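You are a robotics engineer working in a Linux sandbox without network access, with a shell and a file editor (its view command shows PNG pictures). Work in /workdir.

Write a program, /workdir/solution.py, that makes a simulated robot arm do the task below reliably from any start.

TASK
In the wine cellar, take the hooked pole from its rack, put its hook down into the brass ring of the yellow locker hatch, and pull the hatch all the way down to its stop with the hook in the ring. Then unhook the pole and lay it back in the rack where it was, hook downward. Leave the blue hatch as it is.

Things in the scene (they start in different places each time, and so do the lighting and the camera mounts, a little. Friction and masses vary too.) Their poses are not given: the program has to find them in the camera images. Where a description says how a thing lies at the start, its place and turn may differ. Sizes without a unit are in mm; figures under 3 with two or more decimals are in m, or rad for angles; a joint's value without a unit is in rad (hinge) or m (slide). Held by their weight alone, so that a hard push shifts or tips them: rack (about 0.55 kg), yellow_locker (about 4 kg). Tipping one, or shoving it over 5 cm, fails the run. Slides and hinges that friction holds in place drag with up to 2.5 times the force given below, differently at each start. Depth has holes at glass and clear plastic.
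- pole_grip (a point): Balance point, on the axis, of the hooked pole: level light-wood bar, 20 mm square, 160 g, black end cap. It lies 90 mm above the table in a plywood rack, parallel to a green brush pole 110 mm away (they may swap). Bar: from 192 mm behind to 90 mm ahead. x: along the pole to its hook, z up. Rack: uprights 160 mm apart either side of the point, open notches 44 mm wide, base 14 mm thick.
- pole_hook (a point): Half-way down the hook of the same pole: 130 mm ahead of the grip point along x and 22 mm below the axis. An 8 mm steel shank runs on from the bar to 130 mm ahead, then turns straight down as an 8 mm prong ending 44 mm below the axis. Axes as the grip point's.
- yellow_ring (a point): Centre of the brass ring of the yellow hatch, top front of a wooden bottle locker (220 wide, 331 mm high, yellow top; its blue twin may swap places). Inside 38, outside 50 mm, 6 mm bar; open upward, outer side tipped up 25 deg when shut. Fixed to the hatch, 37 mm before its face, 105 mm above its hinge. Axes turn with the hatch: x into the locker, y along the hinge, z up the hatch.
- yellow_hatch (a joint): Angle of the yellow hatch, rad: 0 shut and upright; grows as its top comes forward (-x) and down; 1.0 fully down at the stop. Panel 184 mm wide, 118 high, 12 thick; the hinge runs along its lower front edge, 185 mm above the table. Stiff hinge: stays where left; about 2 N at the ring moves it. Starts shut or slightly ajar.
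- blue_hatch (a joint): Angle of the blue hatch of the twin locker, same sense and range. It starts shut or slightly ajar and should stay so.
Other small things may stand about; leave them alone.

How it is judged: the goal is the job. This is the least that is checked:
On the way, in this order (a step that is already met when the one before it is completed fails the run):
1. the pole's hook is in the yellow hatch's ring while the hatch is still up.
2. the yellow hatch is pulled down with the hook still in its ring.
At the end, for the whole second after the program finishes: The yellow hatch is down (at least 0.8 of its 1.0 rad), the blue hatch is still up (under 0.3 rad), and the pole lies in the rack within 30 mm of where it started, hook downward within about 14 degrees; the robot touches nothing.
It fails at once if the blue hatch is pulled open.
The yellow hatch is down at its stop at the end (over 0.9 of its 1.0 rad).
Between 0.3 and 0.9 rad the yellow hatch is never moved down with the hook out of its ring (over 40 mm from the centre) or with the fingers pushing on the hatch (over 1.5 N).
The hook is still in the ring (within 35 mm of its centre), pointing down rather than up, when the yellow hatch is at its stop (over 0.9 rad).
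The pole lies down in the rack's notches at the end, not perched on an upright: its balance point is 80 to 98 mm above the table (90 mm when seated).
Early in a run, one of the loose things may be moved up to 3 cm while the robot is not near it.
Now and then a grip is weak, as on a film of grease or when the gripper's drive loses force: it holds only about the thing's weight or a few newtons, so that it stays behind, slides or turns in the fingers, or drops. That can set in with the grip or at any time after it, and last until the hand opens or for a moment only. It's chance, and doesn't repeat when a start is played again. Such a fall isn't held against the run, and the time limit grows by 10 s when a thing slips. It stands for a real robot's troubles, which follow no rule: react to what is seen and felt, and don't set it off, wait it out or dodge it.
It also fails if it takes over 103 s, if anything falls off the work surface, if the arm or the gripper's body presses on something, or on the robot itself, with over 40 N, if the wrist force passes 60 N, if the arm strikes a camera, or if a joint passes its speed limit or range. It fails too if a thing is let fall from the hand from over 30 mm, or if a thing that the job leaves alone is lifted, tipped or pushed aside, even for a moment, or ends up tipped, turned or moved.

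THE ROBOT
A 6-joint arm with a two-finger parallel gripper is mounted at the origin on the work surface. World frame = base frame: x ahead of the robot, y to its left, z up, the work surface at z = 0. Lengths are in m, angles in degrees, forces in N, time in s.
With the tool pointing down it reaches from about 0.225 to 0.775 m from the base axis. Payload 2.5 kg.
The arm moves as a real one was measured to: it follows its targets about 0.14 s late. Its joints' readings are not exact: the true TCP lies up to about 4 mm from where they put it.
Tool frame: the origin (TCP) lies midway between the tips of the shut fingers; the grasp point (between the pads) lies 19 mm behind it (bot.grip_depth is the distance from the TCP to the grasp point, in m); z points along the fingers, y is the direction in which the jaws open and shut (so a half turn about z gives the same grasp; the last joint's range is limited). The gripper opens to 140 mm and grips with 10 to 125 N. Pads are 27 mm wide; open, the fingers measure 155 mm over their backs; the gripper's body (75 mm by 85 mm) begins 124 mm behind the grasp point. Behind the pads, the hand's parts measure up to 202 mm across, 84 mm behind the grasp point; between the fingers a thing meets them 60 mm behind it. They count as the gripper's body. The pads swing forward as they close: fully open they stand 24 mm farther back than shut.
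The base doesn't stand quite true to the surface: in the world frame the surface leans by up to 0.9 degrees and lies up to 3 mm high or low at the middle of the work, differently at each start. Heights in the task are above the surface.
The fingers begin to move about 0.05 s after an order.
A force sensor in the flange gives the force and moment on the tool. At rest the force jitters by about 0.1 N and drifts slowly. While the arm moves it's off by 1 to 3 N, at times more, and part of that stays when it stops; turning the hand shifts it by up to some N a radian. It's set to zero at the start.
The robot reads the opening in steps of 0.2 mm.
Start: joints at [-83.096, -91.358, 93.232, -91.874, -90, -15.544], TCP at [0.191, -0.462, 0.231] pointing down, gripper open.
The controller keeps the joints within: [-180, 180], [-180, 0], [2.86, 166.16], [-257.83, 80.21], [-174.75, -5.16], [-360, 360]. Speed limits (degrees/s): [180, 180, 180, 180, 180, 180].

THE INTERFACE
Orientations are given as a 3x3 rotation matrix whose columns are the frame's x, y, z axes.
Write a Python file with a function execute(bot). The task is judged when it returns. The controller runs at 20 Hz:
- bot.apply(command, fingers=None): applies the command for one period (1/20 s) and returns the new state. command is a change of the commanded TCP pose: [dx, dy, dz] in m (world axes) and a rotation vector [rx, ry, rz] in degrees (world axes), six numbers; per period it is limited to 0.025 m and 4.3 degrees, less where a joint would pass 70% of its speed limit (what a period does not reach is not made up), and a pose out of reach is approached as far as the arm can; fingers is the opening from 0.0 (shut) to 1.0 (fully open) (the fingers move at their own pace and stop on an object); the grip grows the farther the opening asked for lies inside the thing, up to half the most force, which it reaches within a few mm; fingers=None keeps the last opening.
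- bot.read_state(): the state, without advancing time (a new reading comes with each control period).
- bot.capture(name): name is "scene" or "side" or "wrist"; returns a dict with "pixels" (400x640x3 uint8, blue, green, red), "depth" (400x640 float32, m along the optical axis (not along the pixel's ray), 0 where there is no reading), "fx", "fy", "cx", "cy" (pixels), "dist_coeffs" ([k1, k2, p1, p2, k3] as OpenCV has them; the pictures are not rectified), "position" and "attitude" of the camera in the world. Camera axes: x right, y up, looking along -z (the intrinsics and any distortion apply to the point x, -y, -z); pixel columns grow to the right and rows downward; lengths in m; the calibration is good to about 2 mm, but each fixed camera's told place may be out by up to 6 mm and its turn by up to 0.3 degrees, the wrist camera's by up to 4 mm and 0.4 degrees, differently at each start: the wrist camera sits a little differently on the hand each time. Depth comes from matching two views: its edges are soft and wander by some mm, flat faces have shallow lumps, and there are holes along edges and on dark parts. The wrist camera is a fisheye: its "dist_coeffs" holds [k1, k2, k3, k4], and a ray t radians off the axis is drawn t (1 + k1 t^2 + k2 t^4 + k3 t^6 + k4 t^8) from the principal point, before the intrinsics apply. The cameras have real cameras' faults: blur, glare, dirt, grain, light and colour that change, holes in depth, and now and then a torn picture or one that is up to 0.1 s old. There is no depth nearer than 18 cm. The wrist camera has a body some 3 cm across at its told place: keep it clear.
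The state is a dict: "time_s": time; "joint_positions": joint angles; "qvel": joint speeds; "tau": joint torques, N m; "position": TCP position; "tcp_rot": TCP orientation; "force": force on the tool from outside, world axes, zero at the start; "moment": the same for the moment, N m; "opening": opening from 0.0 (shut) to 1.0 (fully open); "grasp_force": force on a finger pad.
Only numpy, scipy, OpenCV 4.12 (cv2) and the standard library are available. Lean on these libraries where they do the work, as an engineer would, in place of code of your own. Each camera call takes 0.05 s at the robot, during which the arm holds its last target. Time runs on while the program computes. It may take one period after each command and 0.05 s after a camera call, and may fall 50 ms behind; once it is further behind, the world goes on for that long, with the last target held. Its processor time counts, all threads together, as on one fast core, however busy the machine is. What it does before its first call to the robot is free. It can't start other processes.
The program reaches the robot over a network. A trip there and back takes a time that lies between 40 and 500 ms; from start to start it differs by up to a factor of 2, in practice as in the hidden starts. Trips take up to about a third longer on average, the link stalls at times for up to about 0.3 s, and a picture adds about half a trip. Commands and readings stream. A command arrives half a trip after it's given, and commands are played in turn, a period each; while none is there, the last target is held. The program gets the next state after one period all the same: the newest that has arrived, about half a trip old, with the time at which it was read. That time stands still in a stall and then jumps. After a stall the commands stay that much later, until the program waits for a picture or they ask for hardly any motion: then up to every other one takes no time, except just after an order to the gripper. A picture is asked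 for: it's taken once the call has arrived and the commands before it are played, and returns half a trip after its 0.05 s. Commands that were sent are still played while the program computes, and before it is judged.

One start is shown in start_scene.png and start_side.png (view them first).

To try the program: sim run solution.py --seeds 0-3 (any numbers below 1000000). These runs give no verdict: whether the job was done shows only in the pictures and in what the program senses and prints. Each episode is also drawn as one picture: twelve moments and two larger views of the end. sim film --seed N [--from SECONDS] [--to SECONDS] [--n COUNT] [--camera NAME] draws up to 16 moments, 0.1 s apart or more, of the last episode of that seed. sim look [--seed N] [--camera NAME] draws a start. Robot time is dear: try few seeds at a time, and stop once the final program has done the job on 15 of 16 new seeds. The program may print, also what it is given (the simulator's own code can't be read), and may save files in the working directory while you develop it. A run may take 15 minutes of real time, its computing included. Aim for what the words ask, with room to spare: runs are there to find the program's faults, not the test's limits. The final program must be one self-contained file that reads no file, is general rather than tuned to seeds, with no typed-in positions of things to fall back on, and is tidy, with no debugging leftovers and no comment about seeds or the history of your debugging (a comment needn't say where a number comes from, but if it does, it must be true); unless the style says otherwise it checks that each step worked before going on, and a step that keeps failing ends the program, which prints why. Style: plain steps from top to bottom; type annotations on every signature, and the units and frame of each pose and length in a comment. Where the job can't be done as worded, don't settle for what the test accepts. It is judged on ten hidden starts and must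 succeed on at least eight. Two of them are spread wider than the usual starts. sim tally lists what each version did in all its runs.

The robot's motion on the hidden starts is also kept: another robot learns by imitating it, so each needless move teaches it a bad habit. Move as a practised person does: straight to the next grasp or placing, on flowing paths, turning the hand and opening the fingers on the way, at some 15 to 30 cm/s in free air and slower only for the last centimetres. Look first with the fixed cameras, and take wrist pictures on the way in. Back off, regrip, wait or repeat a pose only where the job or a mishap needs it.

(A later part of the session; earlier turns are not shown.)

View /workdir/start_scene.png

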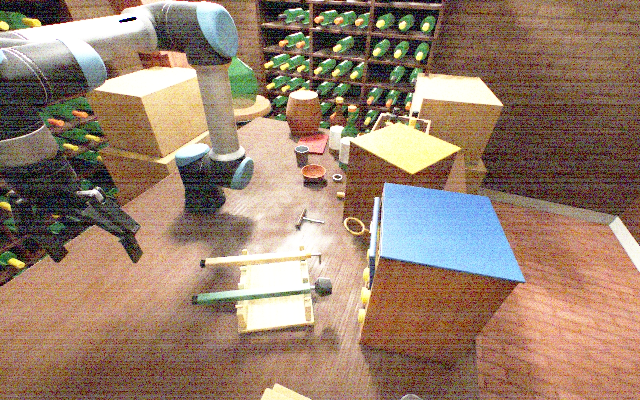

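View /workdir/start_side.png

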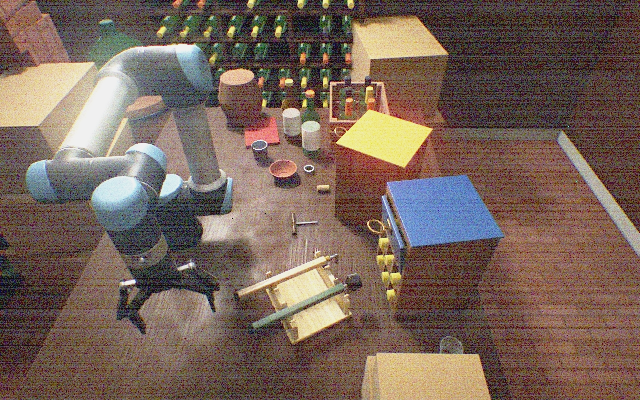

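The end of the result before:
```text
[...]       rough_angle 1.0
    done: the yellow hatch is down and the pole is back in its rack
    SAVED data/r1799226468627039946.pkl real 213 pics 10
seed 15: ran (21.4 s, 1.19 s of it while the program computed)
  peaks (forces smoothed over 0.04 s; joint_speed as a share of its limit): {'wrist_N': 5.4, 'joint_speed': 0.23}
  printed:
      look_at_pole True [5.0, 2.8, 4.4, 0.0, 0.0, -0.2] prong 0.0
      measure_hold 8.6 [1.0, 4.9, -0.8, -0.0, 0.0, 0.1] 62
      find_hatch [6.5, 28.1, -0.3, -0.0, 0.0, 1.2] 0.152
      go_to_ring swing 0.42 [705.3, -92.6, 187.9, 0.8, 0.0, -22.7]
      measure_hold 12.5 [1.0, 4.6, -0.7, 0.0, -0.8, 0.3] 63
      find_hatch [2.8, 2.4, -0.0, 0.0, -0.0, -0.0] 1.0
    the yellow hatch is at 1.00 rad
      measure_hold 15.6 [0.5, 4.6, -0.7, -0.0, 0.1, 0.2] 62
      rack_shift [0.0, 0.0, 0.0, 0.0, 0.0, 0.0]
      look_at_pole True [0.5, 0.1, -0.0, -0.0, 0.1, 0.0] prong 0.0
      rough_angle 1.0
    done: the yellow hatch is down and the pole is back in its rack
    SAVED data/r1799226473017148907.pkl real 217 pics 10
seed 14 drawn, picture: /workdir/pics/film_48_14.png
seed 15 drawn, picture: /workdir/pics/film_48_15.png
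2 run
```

```bash
cd /workdir; python3 - <<'E'
import ast,re
s=open('solution.py').read();t=ast.parse(s)
for n in ast.walk(t):
    if isinstance(n,ast.FunctionDef):
        if n.returns is None or any(a.annotation is None and a.arg!='self' for a in n.args.args): print('unannotated',n.name)
        if len(re.findall(r'\b'+n.name+r'\b',s))<2: print('unused',n.name)
for c in set(re.findall(r'\b[A-Z][A-Z_]{2,}\b',s)):
    if len(re.findall(r'\b'+c+r'\b',s))<2: print('const',c)
print(len(s.splitlines()),[i+1 for i,l in enumerate(s.splitlines()) if len(l)>120])
E
sed -n '/^def find_rack/,/^def rough_angle/p' solution.py
```

```bash
cd /workdir; sed -n '/^def rough_angle/,/^def pulling_bend/p' solution.py
```

```text
unused execute
const DIST_HUBER
const CC_STAT_AREA
const INTER_LINEAR
const TM_CCORR
const ZYX
1110 []
def find_rack(points: Array, colours: Array) -> tuple[Pose, float]:
    """The rack's frame and the side that its hooked pole lies on; all in the table frame."""
    height = points[:, 2]
    tall = cv2.dilate(footprint(points[(height > 0.135) & (height < 0.19)]), np.ones((5, 5)))
    level = (height > 0.07) & (height < 0.115) & (np.hypot(points[:, 0], points[:, 1]) < 0.9)
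    level[level] = tall[cells(points[level])] == 0
    points, colours = points[level], colours[level]
    count, _, stats, centres = cv2.connectedComponentsWithStats(cv2.dilate(footprint(points), np.ones((3, 3))))
    if count < 2:
        raise StepFailed("the rack is not seen")
    rack = pose(*(centres[1 + np.argmax(stats[1:, cv2.CC_STAT_AREA])][::-1] * GRID_CELL - GRID_HALF))
    for cell, reach, yaws in ((0.008, 0.12, np.arange(-180, 180, 6)), (0.004, 0.016, np.arange(-5, 6))):
        x, y = np.meshgrid(*(cell * np.arange(-round(n / cell), round(n / cell) + 1) for n in (0.21, 0.11)),
                           indexing="ij")
        bars = (np.abs(np.abs(y) - POLE_SPACING / 2) < 0.011) & (x > TAIL_X) & (x < BAR_END_X)
        uprights = (np.abs(np.abs(x) - UPRIGHT_X) < 0.009) & (np.abs(y) < 0.09)
        template = np.where(bars | uprights, 1, -0.3).astype("f4")
        found, score = match_outline(apply(inv(rack), points), template, cell, reach, np.radians(yaws))
        rack = rack @ found
    if score < 0.3 * (template > 0).sum():
        raise StepFailed("the rack is not seen")
    x, y, z = apply(inv(rack), points).T
    on_bar = (np.abs(np.abs(y) - POLE_SPACING / 2) < 0.012) & (x > -0.18) & (x < 0.07) & (z > 0.085)
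    greenness = colours[:, 1] - colours[:, 2]
    left, right = (np.median(greenness[on_bar & (y * side > 0)]) for side in (1, -1))
    return rack, 1.0 if left < right else -1.0


def map_clutter(points: Array, known: list[tuple[Array, float]]) -> Array:
    """Distance (m) on the table grid from tall things outside the `known` (centre, radius) circles."""
    points = points[(points[:, 2] > 0.125) & (points[:, 2] < 0.45)]
    for centre, radius in known:
        points = points[np.hypot(*(points[:, :2] - centre[:2]).T) > radius]
    counts = np.zeros((round(2 * GRID_HALF / GRID_CELL),) * 2, "f4")
    np.add.at(counts, cells(points), 1)
    free = (counts == 0) | (cv2.boxFilter(counts, -1, (3, 3), normalize=False) < 20)
    return cv2.distanceTransform(free.astype("u1"), cv2.DIST_L2, 3) * GRID_CELL


def best_strip(along: Array, across: Array, width: float, reach: float, angles: Array) -> tuple[float, float]:
    """The angle (rad) and offset (m, within `reach`) of the straight strip that holds most points."""
    edges = np.arange(-reach - width, reach + width, 0.0005)
    window = np.ones(round(width / 0.0005))
    scores = np.array([np.convolve(np.histogram(across * np.cos(angle) - along * np.sin(angle),
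                                                len(edges) - 1, edges[[0, -1]])[0], window, "same")
                       for angle in angles])
    row, column = np.unravel_index(scores.argmax(), scores.shape)
    return float(angles[row]), float(edges[column])


def fit_top_face(view: View, points: Array, pole: Pose, start: float) -> tuple[Pose, bool]:
    """Refine a pole's world pose on the world `points` of its top face, from x = `start` (m) on.

    Also tells whether the hook's end was in view, without which the place along the pole is only a bound.
    """
    local = apply(inv(pole), points)
    local = local[(np.abs(local[:, 1]) < 0.014) & (np.abs(local[:, 2] - 0.006) < 0.009) & (local[:, 0] > start)]
    if len(local) < 200:
        raise StepFailed("the pole is not seen")
    for _ in range(2):
        # Slide the stepped top line of bar, ferrule and shank along the points.
        x, y, z = local[np.abs(local[:, 1] - np.median(local[:, 1])) < 0.003].T
        shifts = np.arange(-0.09, 0.13, 0.0005)
        along = x - shifts[:, None]
        top = np.select([along < FERRULE_END_X, along < HOOK_X + 0.002], [BAR_HALF - 0.0005, 0.0035], np.inf)
        scores = (np.abs(z - top) < 0.003).sum(1)
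        shift = shifts[np.argmax(scores >= scores.max() - 2)]
        x, y, z = local[(local[:, 0] < shift + BAR_END_X - 0.002) & (np.abs(local[:, 2] - BAR_HALF) < 0.003)].T
        if len(x) < 150:
            raise StepFailed("the pole is not seen")
        (slope, lift), (drift, offset) = np.polyfit(x, z - BAR_HALF, 1), np.polyfit(x, y, 1)
        step = pose(0, offset, lift, drift, -slope)
        pole, local = pole @ step, apply(inv(step), local)
    pole = pole @ pose(shift)
    return pole, view.shows(apply(pole, np.array([FERRULE_END_X + 0.008, 0, WIRE_RADIUS])))


def find_resting_pole(view: View, guess: Pose, table: Pose) -> tuple[Pose, bool]:
    """The world pose of the pole that rests within a few cm of `guess`, and whether its hook's end was in view."""
    local = apply(inv(guess), view.points)
    near = box_distance(local - [-0.025, 0, BAR_HALF], np.array([0.095, 0.06, 0.016])) < 0
    x, y, z = local[near][apply(inv(table), view.points[near])[:, 2] > 0.011][::2].T
    if len(x) < 200:
        raise StepFailed("the pole is not where it was expected")
    yaw, offset = best_strip(x, y, 2 * BAR_HALF, 0.05, np.radians(np.arange(-15, 15.1, 0.5)))
    on_bar = np.abs(y * np.cos(yaw) - x * np.sin(yaw) - offset) < BAR_HALF
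    rise, lift = best_strip(x[on_bar], z[on_bar] - BAR_HALF, 0.003, 0.016, np.radians(np.arange(-10, 10.1, 0.5)))
    guess = guess @ pose(yaw=yaw, pitch=-rise) @ pose(0, offset, lift)

    # A pole that leans on something need not have a face on top.
    local = apply(inv(guess), view.points)
    _, y, z = local[box_distance(local - [0, 0, 0.004], np.array([0.06, 0.018, 0.013])) < 0][::2].T
    if len(y) < 100:
        raise StepFailed("the pole is not where it was expected")
    roll, lift = best_strip(y, z, 0.002, 0.02, np.radians(np.arange(-48, 49, 3)))
    if abs(roll) > np.radians(10):
        across = (y * np.cos(roll) + z * np.sin(roll))[np.abs(z * np.cos(roll) - y * np.sin(roll) - lift) < 0.0015]
        guess = guess @ pose(roll=roll) @ pose(0, np.percentile(across, [5, 95]).mean(), lift - BAR_HALF)
    return fit_top_face(view, view.points, guess, -0.03)


def find_held_pole(view: View, hand: Pose) -> tuple[Pose, bool]:
    """The world pose of the pole between the fingers, and whether its hook's end was in view."""
    local = apply(inv(hand), view.points)
    ahead = (local[:, 0] > 0.02) & (np.abs(local[:, 1]) < 0.02) & (np.linalg.norm(local, axis=1) < 0.19)
    points, guess = view.points[ahead], hand @ inv(GRASP)
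    x, y, z = apply(inv(guess), points).T
    near = (np.hypot(x, z) < 0.085) & (np.abs(y) < 0.012)
    if near.sum() < 200:
        raise StepFailed("the pole is not seen in the hand")
    rise, offset = best_strip(x[near][::3], z[near][::3] - BAR_HALF, 0.003, 0.03, np.radians(np.arange(-70, 50)))
    return fit_top_face(view, points, guess @ pose(z=BAR_HALF, pitch=-rise) @ pose(z=offset - BAR_HALF), -0.03)


def shank_seen(view: View, pole: Pose) -> bool:
    """Whether a thin shank sticks out at the +x end of a pole's world pose."""
    local = apply(inv(pole), view.points)
    return bool((box_distance(local - [0.121, 0, 0.003], np.array([0.008, 0.005, 0.004])) < 0).sum() > 20)


def prong_roll(view: View, pole: Pose) -> float:
    """How far (rad, about x) the prong is turned from the pole frame's -z, where the shank hides it."""
    local = apply(inv(pole), view.points)
    local = local[(np.abs(local[:, 0] - HOOK_X) < 0.012) & (np.hypot(local[:, 1], local[:, 2]) < 0.05)]
    for roll in (np.pi / 2, -np.pi / 2, np.pi):
        _, y, z = apply(pose(roll=-roll), local).T
        on, beside = (((low <= np.abs(y)) & (np.abs(y) < high) & (z < -0.022)).sum()
                      for low, high in ((0, 0.008), (0.008, 0.024)))
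        if on > 25 + 1.5 * beside:                         # a wire, not a wall
            return roll
    return 0.0


def find_tail(views: list[View], pole: Pose) -> Pose:
    """A held pole's world pose, slid along its axis to where the fixed cameras see its tail end."""
    x, y, z = np.vstack([apply(inv(pole), view.points) for view in views]).T
    counts, edges = np.histogram(x[np.hypot(y, z) < 0.02], np.arange(-0.32, 0.0, 0.008))
    if (counts >= 5).sum() < 4:
        raise StepFailed("the pole's tail is not seen")
    end = edges[np.argmin(np.cumsum((counts >= 5) - 0.3)) + 1]
    return pole @ pose(end - TAIL_X)


def find_loose_pole(views: list[View], scene: Scene, last: Pose) -> Pose:
    """The rough world pose of a dropped pole: the longest wood-coloured line that nothing known explains.

    It is looked for around its `last` world pose, and its hook is taken to point about the same way as then.
    """
    points = []
    for view in views:
        local = apply(inv(plane_pose(fit_table(view)) if view.lens is cv2 else scene.table), view.points)
        blue, green, red = view.colours.T
        wood = (red > 1.12 * blue) & (red > 0.95 * green) & (green > blue) & (red > 50)
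        points.append(local[wood & (local[:, 2] > 0.011) & (local[:, 2] < 0.34)
                            & (np.hypot(*(local[:, :2] - last[:2, 3]).T) < 0.42) & (np.hypot(*local[:, :2].T) > 0.12)])
    local = np.vstack(points)
    local = local[np.isinf(cKDTree(scene.background).query(local, k=[3], distance_upper_bound=0.01)[0][:, 0])]
    points = apply(scene.table, local[scene.clutter[cells(local)] > 0.03])
    swept = [(scene.yellow @ panel_pose(angle), PANEL_HALF, 0) for angle in np.arange(0, 1.11, 0.1)]
    for frame, half, _ in obstacles(scene)[1:] + swept:
        points = points[box_distance(apply(inv(frame), points), half) > 0.011]
    points = points[::len(points) // 3000 + 1].astype(float)
    if len(points) < 60:
        raise StepFailed("the dropped pole is not seen")

    best, best_score, random = points[:0], 0.0, np.random.default_rng(0)
    for first, second in points[random.integers(len(points), size=(500, 2))]:
        length = np.linalg.norm(second - first)
        if 0.08 < length < 0.3:
            along = ((points - first) * (second - first)).sum(1) / length
            off = np.where(np.abs(along - length / 2) < 0.25, ((points - first) ** 2).sum(1) - along ** 2, np.inf)
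            near = off < 0.013 ** 2
            on, around = (np.histogram(along[band], 60, (-0.2, 0.4))[0]
                          for band in (near, (off > 0.022 ** 2) & (off < 0.04 ** 2)))
            score = np.minimum(on / 8, 1)[on > 2 * around].sum() + near.sum() * 1e-4
            if score > best_score:
                best, best_score = points[near], score
    if best_score < 12:
        raise StepFailed("the dropped pole is not seen")
    line = cv2.fitLine(best.astype("f4"), cv2.DIST_HUBER, 0.005, 1e-3, 1e-3).ravel().astype(float)
    axis, centre = line[:3], line[3:]
    axis *= np.sign(axis[2] if abs(axis[2]) > 0.6 else axis @ last[:3, 0])   # a steep pole hangs by its hook
    counts, edges = np.histogram(((best - centre) * axis).sum(1), 100, (-0.25, 0.25))
    covered = np.convolve(np.minimum(counts, 3), np.ones(57), "same")
    middle = edges[:-1][covered >= covered.max() - 1].mean()
    frame = pose(*centre, np.arctan2(axis[1], axis[0]), -np.arcsin(axis[2]))
    return frame @ pose(middle - (TAIL_X + FERRULE_END_X) / 2, 0, -0.007)


def find_hatch(view: View, pole: Pose, hinge: Pose, angles: Array, reach: float) -> tuple[Pose, float]:
    """The hinge frame (world) and angle of a hatch whose hinge is within `reach` (m) of `hinge`."""
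    local = apply(inv(hinge), view.points)
    near = box_distance(local - [-0.05, 0, 0.06], np.array([0.09, 0.09, 0.07])) < reach + 0.005
    local = local[near][pole_distance(apply(inv(pole), view.points[near])) > 0.005]
    if len(local) < 60:
        raise StepFailed("the yellow ring is not seen")

    # Search with marks on the ring's top side and on the panel's top edge and face.
    turns = np.linspace(0, 2 * np.pi, 16, endpoint=False)
    circle = np.c_[RING_RADIUS * np.cos(turns), RING_RADIUS * np.sin(turns), np.full(16, 0.002)]
    marks = np.array([(x, y, z) for x, z in ((0, PANEL_HALF[2]), (-PANEL_HALF[0], 0.03), (-PANEL_HALF[0], -0.02))
                      for y in np.linspace(-0.085, 0.085, 6)])
    steps = np.arange(-reach, reach + 0.001, 0.005)
    shifts = np.stack(np.meshgrid(steps, steps, [0]), -1).reshape(-1, 1, 3)
    turnings = list(product((-0.06, 0, 0.06) if reach > 0.02 else (0,), angles))
    trials = np.array([apply(pose(yaw=yaw), np.r_[apply(ring_pose(angle), circle), apply(panel_pose(angle), marks)])
                       + shifts for yaw, angle in turnings])
    tree = cKDTree(local[::2], balanced_tree=False)
    gaps = tree.query(trials, k=[3], distance_upper_bound=0.008)[0][..., 0]
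    closeness = np.maximum(0.008 - gaps, 0)
    scores = closeness[..., :16].sum(-1) * (0.01 + closeness[..., 16:].sum(-1))
    row, column = np.unravel_index(scores.argmax(), scores.shape)

    # Fit ring and panel together: x, y, z and yaw of the hinge frame, and the hatch's angle.
    def ring_gaps(values: Array, points: Array) -> Array:
        x, y, z = apply(inv(pose(*values[:4]) @ ring_pose(values[4])), points).T
        return np.hypot(np.hypot(x, y) - RING_RADIUS, z - 0.002)

    def panel_gaps(values: Array, points: Array) -> Array:
        return box_distance(apply(inv(pose(*values[:4]) @ panel_pose(values[4])), points), PANEL_HALF)

    def misfit(values: Array, ring: Array, panel: Array) -> Array:
        prior = values[:4] / [reach + 0.001, reach + 0.001, reach / 2 + 0.0002, 4 * reach + 0.001] * 0.004
        return np.r_[ring_gaps(values, ring), panel_gaps(values, panel), prior]

    values, local = np.r_[shifts[column, 0], turnings[row]], local.astype(float)
    for band in (0.008, 0.005):
        x, y, z = np.abs(apply(inv(pose(*values[:4]) @ panel_pose(values[4])), local)).T
        panel = local[(x < PANEL_HALF[0] + band) & (y > 0.025) & (y < 0.075) & (z < 0.05)
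                      & (panel_gaps(values, local) > -0.004)]
        ring = local[ring_gaps(values, local) < band]
        ring, panel = ring[::len(ring) // 200 + 1], panel[::len(panel) // 150 + 1]
        values = least_squares(misfit, values, args=(ring, panel), loss="soft_l1", f_scale=0.003,
                               x_scale=[1, 1, 1, 10, 10], max_nfev=12).x
    # A real ring shows as an arc round an empty middle.
    x, y, z = apply(inv(pose(*values[:4]) @ ring_pose(values[4])), local).T
    on_ring = ring_gaps(values, local) < 0.004
    sectors = np.histogram(np.arctan2(y, x)[on_ring], 16, (-np.pi, np.pi))[0]
    filled = ((np.hypot(x, y) < 0.013) & (np.abs(z) < 0.008)).sum()
    if (sectors >= 8).sum() < 4 or filled > 0.3 * on_ring.sum() or not -0.08 < values[4] < HATCH_STOP + 0.1:
        raise StepFailed("the yellow ring is not seen")
    return hinge @ pose(*values[:4]), float(values[4])


def rough_angle(points: Array, hinge: Pose) -> float | None:
```

```text
def rough_angle(points: Array, hinge: Pose) -> float | None:
    """A hatch's angle (rad) from distant points in its hinge frame's parent; None if its panel is hidden."""
    local = apply(inv(hinge), points)
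    local = local[(np.abs(local[:, 1]) < 0.08) & (np.abs(np.hypot(local[:, 0], local[:, 2]) - 0.09) < 0.025)]
    angles = np.arange(0, 1.15, 0.05)
    counts = [(box_distance(apply(inv(panel_pose(angle)), local) - [0.005, 0, 0], PANEL_HALF) < 0).sum()
              for angle in angles]
    return float(angles[np.argmax(counts)]) if max(counts) > 200 else None


def rack_outline(view: View, rack: Pose, pole: Pose) -> Array:
    """Rack-frame points (m) of the uprights' tops and the brush pole, without the hooked pole."""
    local = apply(inv(rack), view.points)
    near = box_distance(local - [0, 0, 0.095], np.array([0.19, 0.15, 0.022])) < 0
    return local[near][pole_distance(apply(inv(pole), view.points[near])) > 0.008]


def rack_shift(before: Array, now: Array) -> Pose:
    """How the rack has moved, in its own frame, between two of its outlines."""
    if min(len(before), len(now)) < 500:
        raise StepFailed("the rack is not seen")
    shift = np.eye(4)
    for cell, reach, yaws in ((0.005, 0.04, np.arange(-12, 13, 3)), (0.002, 0.006, np.arange(-2, 2.1, 1))):
        template = cv2.GaussianBlur(footprint(before, 0.19, cell).astype("f4"), (3, 3), 0) - 0.2
        shift = shift @ match_outline(apply(inv(shift), now), template, cell, reach, np.radians(yaws))[0]
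    return shift


# ---------------------------------------------------------------- clearance

def wrist_points(hands: Array) -> Array:
    """Where the robot's wrist is (m, world frame) for each of some world hand poses."""
    return hands[:, :3, 3] - WRIST_BACK * hands[:, :3, 2]


def body_spheres(opening: float, held: Pose | None) -> Array:
    """Spheres (x, y, z, radius; m, hand frame) that cover the hand and the pole `held` in it (hand frame)."""
    half = opening / 2
    finger = [(half + 0.003, -0.012, 0.013), (half + 0.004, -0.045, 0.015), (half + 0.016, -0.08, 0.018),
              (half / 2 + 0.033, -0.12, 0.018), (0.046, -0.16, 0.02)]
    spheres = [(0, side * y, z, radius) for y, z, radius in finger for side in (-1, 1)]
    spheres += [(0, 0, z, 0.043) for z in (-0.18, -0.23, -0.28, -0.34)] + [(0.07, -0.016, -0.224, 0.025)]
    if held is not None:
        axis = [(x, 0, 0) for x in np.linspace(TAIL_X + 0.005, 0.095, 11)]
        hook = [(HOOK_X, 0, z) for z in (0, -0.02, -0.04)]
        spheres += [(*point, 0.012) for point in apply(held, np.array(axis))]
        spheres += [(*point, 0.005) for point in apply(held, np.array(hook))]
    return np.array(spheres)


def obstacles(scene: Scene) -> list[tuple[Pose, Array, float]]:
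    """Boxes to keep clear of: (world pose, half sizes, margin; m)."""
    boxes = [(scene.table @ pose(z=-0.05), np.array([1.2, 1.2, 0.05]), 0.02)]
    yellow_angles = np.linspace(scene.angle, HATCH_STOP, 1 if scene.angle_sure else 4)
    for hinge, angles, margin in ((scene.yellow, yellow_angles, scene.yellow_margin),
                                  (scene.blue, [HATCH_AJAR], FAR_MARGIN)):
        boxes += [(hinge @ pose(LOCKER_HALF - 0.005, 0, LOCKER_HEIGHT / 2 - HINGE_HEIGHT),
                   np.array([LOCKER_HALF + 0.005, LOCKER_HALF, LOCKER_HEIGHT / 2]), margin)]
        boxes += [(hinge @ panel_pose(angle), PANEL_HALF, margin) for angle in angles]
        boxes += [(hinge @ ring_pose(angle), np.array([0.023, 0.023, RING_BAR]), margin) for angle in angles]
    brush = scene.rack @ pose(0, -scene.side * POLE_SPACING / 2, SEAT_HEIGHT)
    boxes += [(scene.rack @ pose(x, 0, 0.05), np.array([0.007, 0.095, 0.05]), 0.014) for x in (-UPRIGHT_X, UPRIGHT_X)]
    boxes += [(scene.rack, np.array([0.09, 0.1, 0.014]), 0.014),
              (brush @ pose(-0.045), np.array([0.147, BAR_HALF, BAR_HALF]), 0.02),
              (brush @ pose(0.12), np.array([0.022, 0.025, 0.025]), 0.02)]
    return boxes


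def crowding(hands: Array, spheres: Array, scene: Scene) -> Array:
    """For each world hand pose, the summed squares (m^2) by which the body comes too near to anything."""
    centres = (np.einsum("nij,sj->nsi", hands[:, :3, :3], spheres[:, :3]) + hands[:, None, :3, 3]).astype("f4")
    radii = spheres[:, 3]
    low, high = centres.min((0, 1)), centres.max((0, 1))
    total = np.maximum(0.04 + radii - scene.clutter[cells(centres)], 0) ** 2 * (centres[..., 2] < 0.45)
    for frame, half, margin in obstacles(scene):
        if box_distance(frame[:3, 3] - (low + high) / 2, (high - low) / 2) < np.linalg.norm(half) + 0.09:
            total += np.maximum(margin + radii - box_distance(apply(inv(frame), centres), half.astype("f4")), 0) ** 2

    # The robot's own shoulder: a drum that sticks out to the left of the base's axis and turns with the arm.
    wrist = wrist_points(hands)
    radius = np.hypot(wrist[:, 0], wrist[:, 1])
    pan = np.arctan2(wrist[:, 1], wrist[:, 0]) - np.arcsin(np.minimum(WRIST_OFFSET / radius, 1))
    outward = np.c_[np.cos(pan), np.sin(pan)]
    ahead = np.einsum("nsi,ni->ns", centres[..., :2], outward)
    left = np.einsum("nsi,ni->ns", centres[..., :2], outward[:, ::-1] * [-1, 1])
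    total += np.maximum(0.10 + radii - np.hypot(ahead, left - np.clip(left, 0, 0.15)), 0) ** 2

    # The arm must not fold onto itself: the forearm's end keeps away from the shoulder.
    tilt = np.arctan2((hands[:, :2, 2] * outward).sum(1), -hands[:, 2, 2])
    span = np.hypot((wrist[:, :2] * outward).sum(1) - WRIST_LINK * np.cos(tilt),
                    wrist[:, 2] - SHOULDER_HEIGHT - WRIST_LINK * np.sin(tilt))
    return total.sum(1) + 3 * np.maximum(0.19 - radius, 0) ** 2 + 10 * np.maximum(0.21 - span, 0) ** 2


def path_crowding(paths: Array, origin: Pose, spheres: Array, scene: Scene, samples: int) -> Array:
    """Mean crowding along each of (paths, corners, 6) polylines, given as to_vector from `origin`."""
    share = np.linspace(0, 1, samples)[:, None]
    points = paths[:, :-1, None] * (1 - share) + paths[:, 1:, None] * share
    return crowding(to_poses(points.reshape(-1, 6), origin), spheres, scene).reshape(len(paths), -1).mean(1)


def clearest(options: list[list[Pose]], spheres: Array, scene: Scene, slack: float = 1e-5) -> int:
    """The index of the first of some paths of world hand poses that is as clear as any, to within `slack` (m^2)."""
    origin = options[0][0]
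    paths = np.array([[to_vector(hand, origin) for hand in path] for path in options])
    scores = path_crowding(paths, origin, spheres, scene, 4)
    return int(np.argmax(scores <= 1.15 * scores.min() + slack))


def route(start: Pose, goal: Pose, spheres: Array, scene: Scene) -> Legs:
    """Legs (world hand pose, speed) of a short, clear way to `goal`: straight, or bent at two corners."""
    straight = np.linspace(to_vector(start, start), to_vector(goal, start), 4)
    best, spread, random = straight, np.array([0.06, 0.06, 0.05]), np.random.default_rng(0)
    if path_crowding(best[None], start, spheres, scene, 8)[0] > 1e-6:
        for _ in range(6):
            paths = np.tile(best, (30, 1, 1))
            paths[1:, 1:3, :3] += random.normal(size=(29, 2, 3)) * spread
            paths[1:, 1:3, 2] = np.maximum(paths[1:, 1:3, 2], min(straight[[0, -1], 2]))
            lengths = (np.diff(paths[..., :3], axis=1) ** 2).sum((1, 2))
            best = paths[np.argmin(lengths + 1500 * path_crowding(paths, start, spheres, scene, 7))]
            spread *= 0.7
    return [(hand, FAST) for hand in to_poses(best[1:], start)]


# ---------------------------------------------------------------- the arm

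class Arm:
    """Streams smooth paths of world hand poses to the robot."""

    def __init__(self, bot: Any) -> None:
        self.bot = bot
        self.state = bot.read_state()
        self.target = self.measured                        # the commanded hand pose, world frame
        self.gripping = False                              # whether the fingers were last told to shut
        self.mount = inv(View(bot.capture("wrist")).pose) @ self.target   # hand in the wrist camera's frame

    @property
    def measured(self) -> Pose:
        """The hand's world pose as last read."""
        return np.vstack([np.c_[self.state["tcp_rot"], self.state["position"]], [0, 0, 0, 1]])

    @property
    def opening(self) -> float:
        """The gap between the pads, m."""
        return self.state["opening"] * FULL_OPENING

    @property
    def holding(self) -> bool:
        """Whether the fingers are pressing on something about as thick as the pole."""
        return self.opening > 0.011 and self.gripping

    @property
    def squeezing(self) -> bool:
        """Whether the pads press as hard as they should."""
        return self.state["grasp_force"] > FIRM_GRIP

    def step(self, target: Pose, opening: float | None = None) -> None:
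        """Command a world hand pose, and a gap between the pads (m), for one period."""
        turn = np.degrees(to_vector(target, self.target)[3:])
        fingers = None if opening is None else opening / FULL_OPENING
        self.state = self.bot.apply(np.r_[target[:3, 3] - self.target[:3, 3], turn], fingers)
        self.target = target
        self.gripping = self.gripping if opening is None else opening == 0

    def settle(self, periods: int) -> None:
        """Let the lagging arm catch up with its target."""
        for _ in range(periods):
            self.step(self.target)

    def move(self, legs: Legs, opening: float | None = None,
             watch: Callable[[], None] | None = None) -> None:
        """Flow through legs of (world hand pose, speed in m/s); back off and fail on a bump.

        `watch` is called every period, and ends the move by raising StepFailed.
        """
        origin = self.target
        corners = np.array([to_vector(hand, origin) for hand in [origin] + [leg[0] for leg in legs]])
        steps = np.diff(corners, axis=0)
        wrists = wrist_points(to_poses(corners, origin))
        radii = np.sqrt(np.maximum((wrists[:, :2] ** 2).sum(1) - WRIST_OFFSET ** 2, 0.01))
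        wrist_speeds = np.minimum(TURN_SPEED * np.minimum(radii[:-1], radii[1:]), 0.4)   # spares the big joints
        durations = np.max([np.linalg.norm(steps[:, :3], axis=1) / [leg[1] for leg in legs],
                            np.linalg.norm(steps[:, 3:], axis=1) / TURN_SPEED,
                            np.linalg.norm(np.diff(wrists, axis=0), axis=1) / wrist_speeds], axis=0)
        times = np.r_[0, np.cumsum(durations + 1e-4)]
        window = np.hanning(10)[1:-1]                      # rounds the corners, the start and the stop
        ticks = PERIOD * np.arange(2 - len(window), np.ceil(times[-1] / PERIOD) + len(window))
        path = np.column_stack([np.convolve(np.interp(ticks, times, axis), window / window.sum(), "valid")
                                for axis in corners.T])
        targets, force = to_poses(path, origin), self.state["force"]
        for index, target in enumerate(targets):
            self.step(target, opening)
            if np.linalg.norm(self.state["force"]) > BUMP + np.linalg.norm(force):
                for earlier in targets[:index][::-1][:16]:
                    self.step(earlier)
                raise StepFailed("the hand or the pole bumped into something")
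            if watch is not None:
                watch()

    def check_grip(self) -> None:
        """Fail if the fingers have shut on nothing."""
        if not self.holding:
            raise StepFailed("the pole has slipped out of the fingers")

    def work_fingers(self, opening: float, done: Callable[[], bool]) -> None:
        """Order a gap between the pads (m) and stand until `done`, for 1.5 s at most."""
        for _ in range(30):
            self.step(self.target, opening)
            if done():
                return

    def look(self, measure: Callable[[View], Found]) -> Found:
        """What `measure` finds in a wrist picture; a second picture is taken if the first is no good."""
        self.settle(4)
        try:
            return measure(self.picture("wrist"))
        except StepFailed:
            return measure(self.picture("wrist"))

    def picture(self, camera: str) -> View:
        """A picture from the named camera."""
        view = View(self.bot.capture(camera))
        self.state = self.bot.read_state()
        distance, angle = pose_gap(self.measured, self.target)
        if np.abs(self.state["qvel"]).max() < 1.0 and (distance > 0.002 or angle > 0.01):
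            self.target = self.measured                    # at rest elsewhere: the controller has cut a command short
        return view


# ---------------------------------------------------------------- poses for the steps

def choose_grasp(pole: Pose, prong: float, scene: Scene) -> Pose:
    """The hand in the pole frame: at the balance point, unless something is in the way there.

    Only the fingertips are used on the table, and on a pole that has to be rolled over (`prong`, rad).
    """
    lying = inv(scene.table) @ pole
    depth = GRIP_DEPTH if lying[2, 3] > 0.035 and prong == 0 else TIP_DEPTH
    rise = np.arcsin(lying[2, 0])
    leans = [np.clip(rise + HAND_LEAN, -0.5, most) - rise for most in (1.0, 0.8, 0.6)]   # hand's tilt from upright
    grasps = [pose(x, pitch=-lean) @ pose(z=-depth, roll=np.pi)
              for x, lean in product((0, -0.025, 0.025, 0.05, -0.12, -0.155), leans)]
    if scene.outline is None or in_rack(pole, scene):
        return grasps[0]
    options = [[hand_above(pole @ grasp, 0, 0, 0.11), pole @ grasp] for grasp in grasps]
    return grasps[clearest(options, body_spheres(OPEN, None), scene, 8e-4)]


def hand_above(hand: Pose, x: float, y: float, z: float) -> Pose:
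    """A world hand pose shifted by x, y, z (m) along the axes that a pole in the usual grasp would have."""
    return hand @ inv(GRASP) @ pose(x, y, z) @ GRASP


def in_rack(pole: Pose, scene: Scene) -> bool:
    """Whether a pole's world pose lies level in its two notches."""
    local = inv(scene.home) @ pole
    ends = apply(local, np.array([[-UPRIGHT_X, 0, 0], [UPRIGHT_X, 0, 0]]))
    return bool(local[0, 0] > 0 and abs(local[0, 3]) < 0.04 and (np.abs(ends[:, 1:]) < [0.016, 0.005]).all())


def seat_approach(seat: Pose, prong: float, scene: Scene) -> list[Pose]:
    """World hand poses that bring the held pole from above the rack down to its world pose `seat`.

    The hand rolls aside if a hatch is in the way.  A pole whose prong is turned by `prong` (rad) is rolled
    past its corner, so that it drops onto its next face when let go.
    """
    if prong == 0:
        rolls = np.radians([0, 10, -10, 18, -18, 26, -26])
    else:
        shortest = scene.side if prong == np.pi else np.sign(prong)     # the side that the hand goes down on
        rolls = [-towards * np.radians(degrees) for towards in (shortest, -shortest)
                 for degrees in ((60, 53) if towards == scene.side else (53,))]   # less over the brush pole
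    options = []
    for roll, (x, y) in product(rolls, ((0, 0), (0, -0.03), (0, 0.03), (-0.02, 0))):
        # A rolled bar stands on its edge.  It is truly midway between the pads, wherever the camera puts it.
        rise = BAR_HALF * (np.cos(roll) + abs(np.sin(roll)) - 1) - scene.held[1, 3] * np.sin(roll)
        aside = 0.004 * np.sign(roll) if prong else 0
        options.append([seat @ pose(x * share, y * share + aside, z + rise, roll=roll) @ inv(scene.held)
                        for share, z in ((1, 0.065), (0, 0.03), (0, 0))])
    return options[clearest(options, body_spheres(OPEN, None), scene, 1e-3 if prong else 1e-5)]


def hook_hand(bend: Array, swing: float, scene: Scene) -> Pose:
    """The world hand pose that puts the level pole's bend at `bend` (m, hinge frame), yawed by `swing`."""
    return scene.yellow @ pose(*bend, swing) @ pose(-HOOK_X) @ inv(scene.held)


def pulling_bend(angle: float) -> Array:
```

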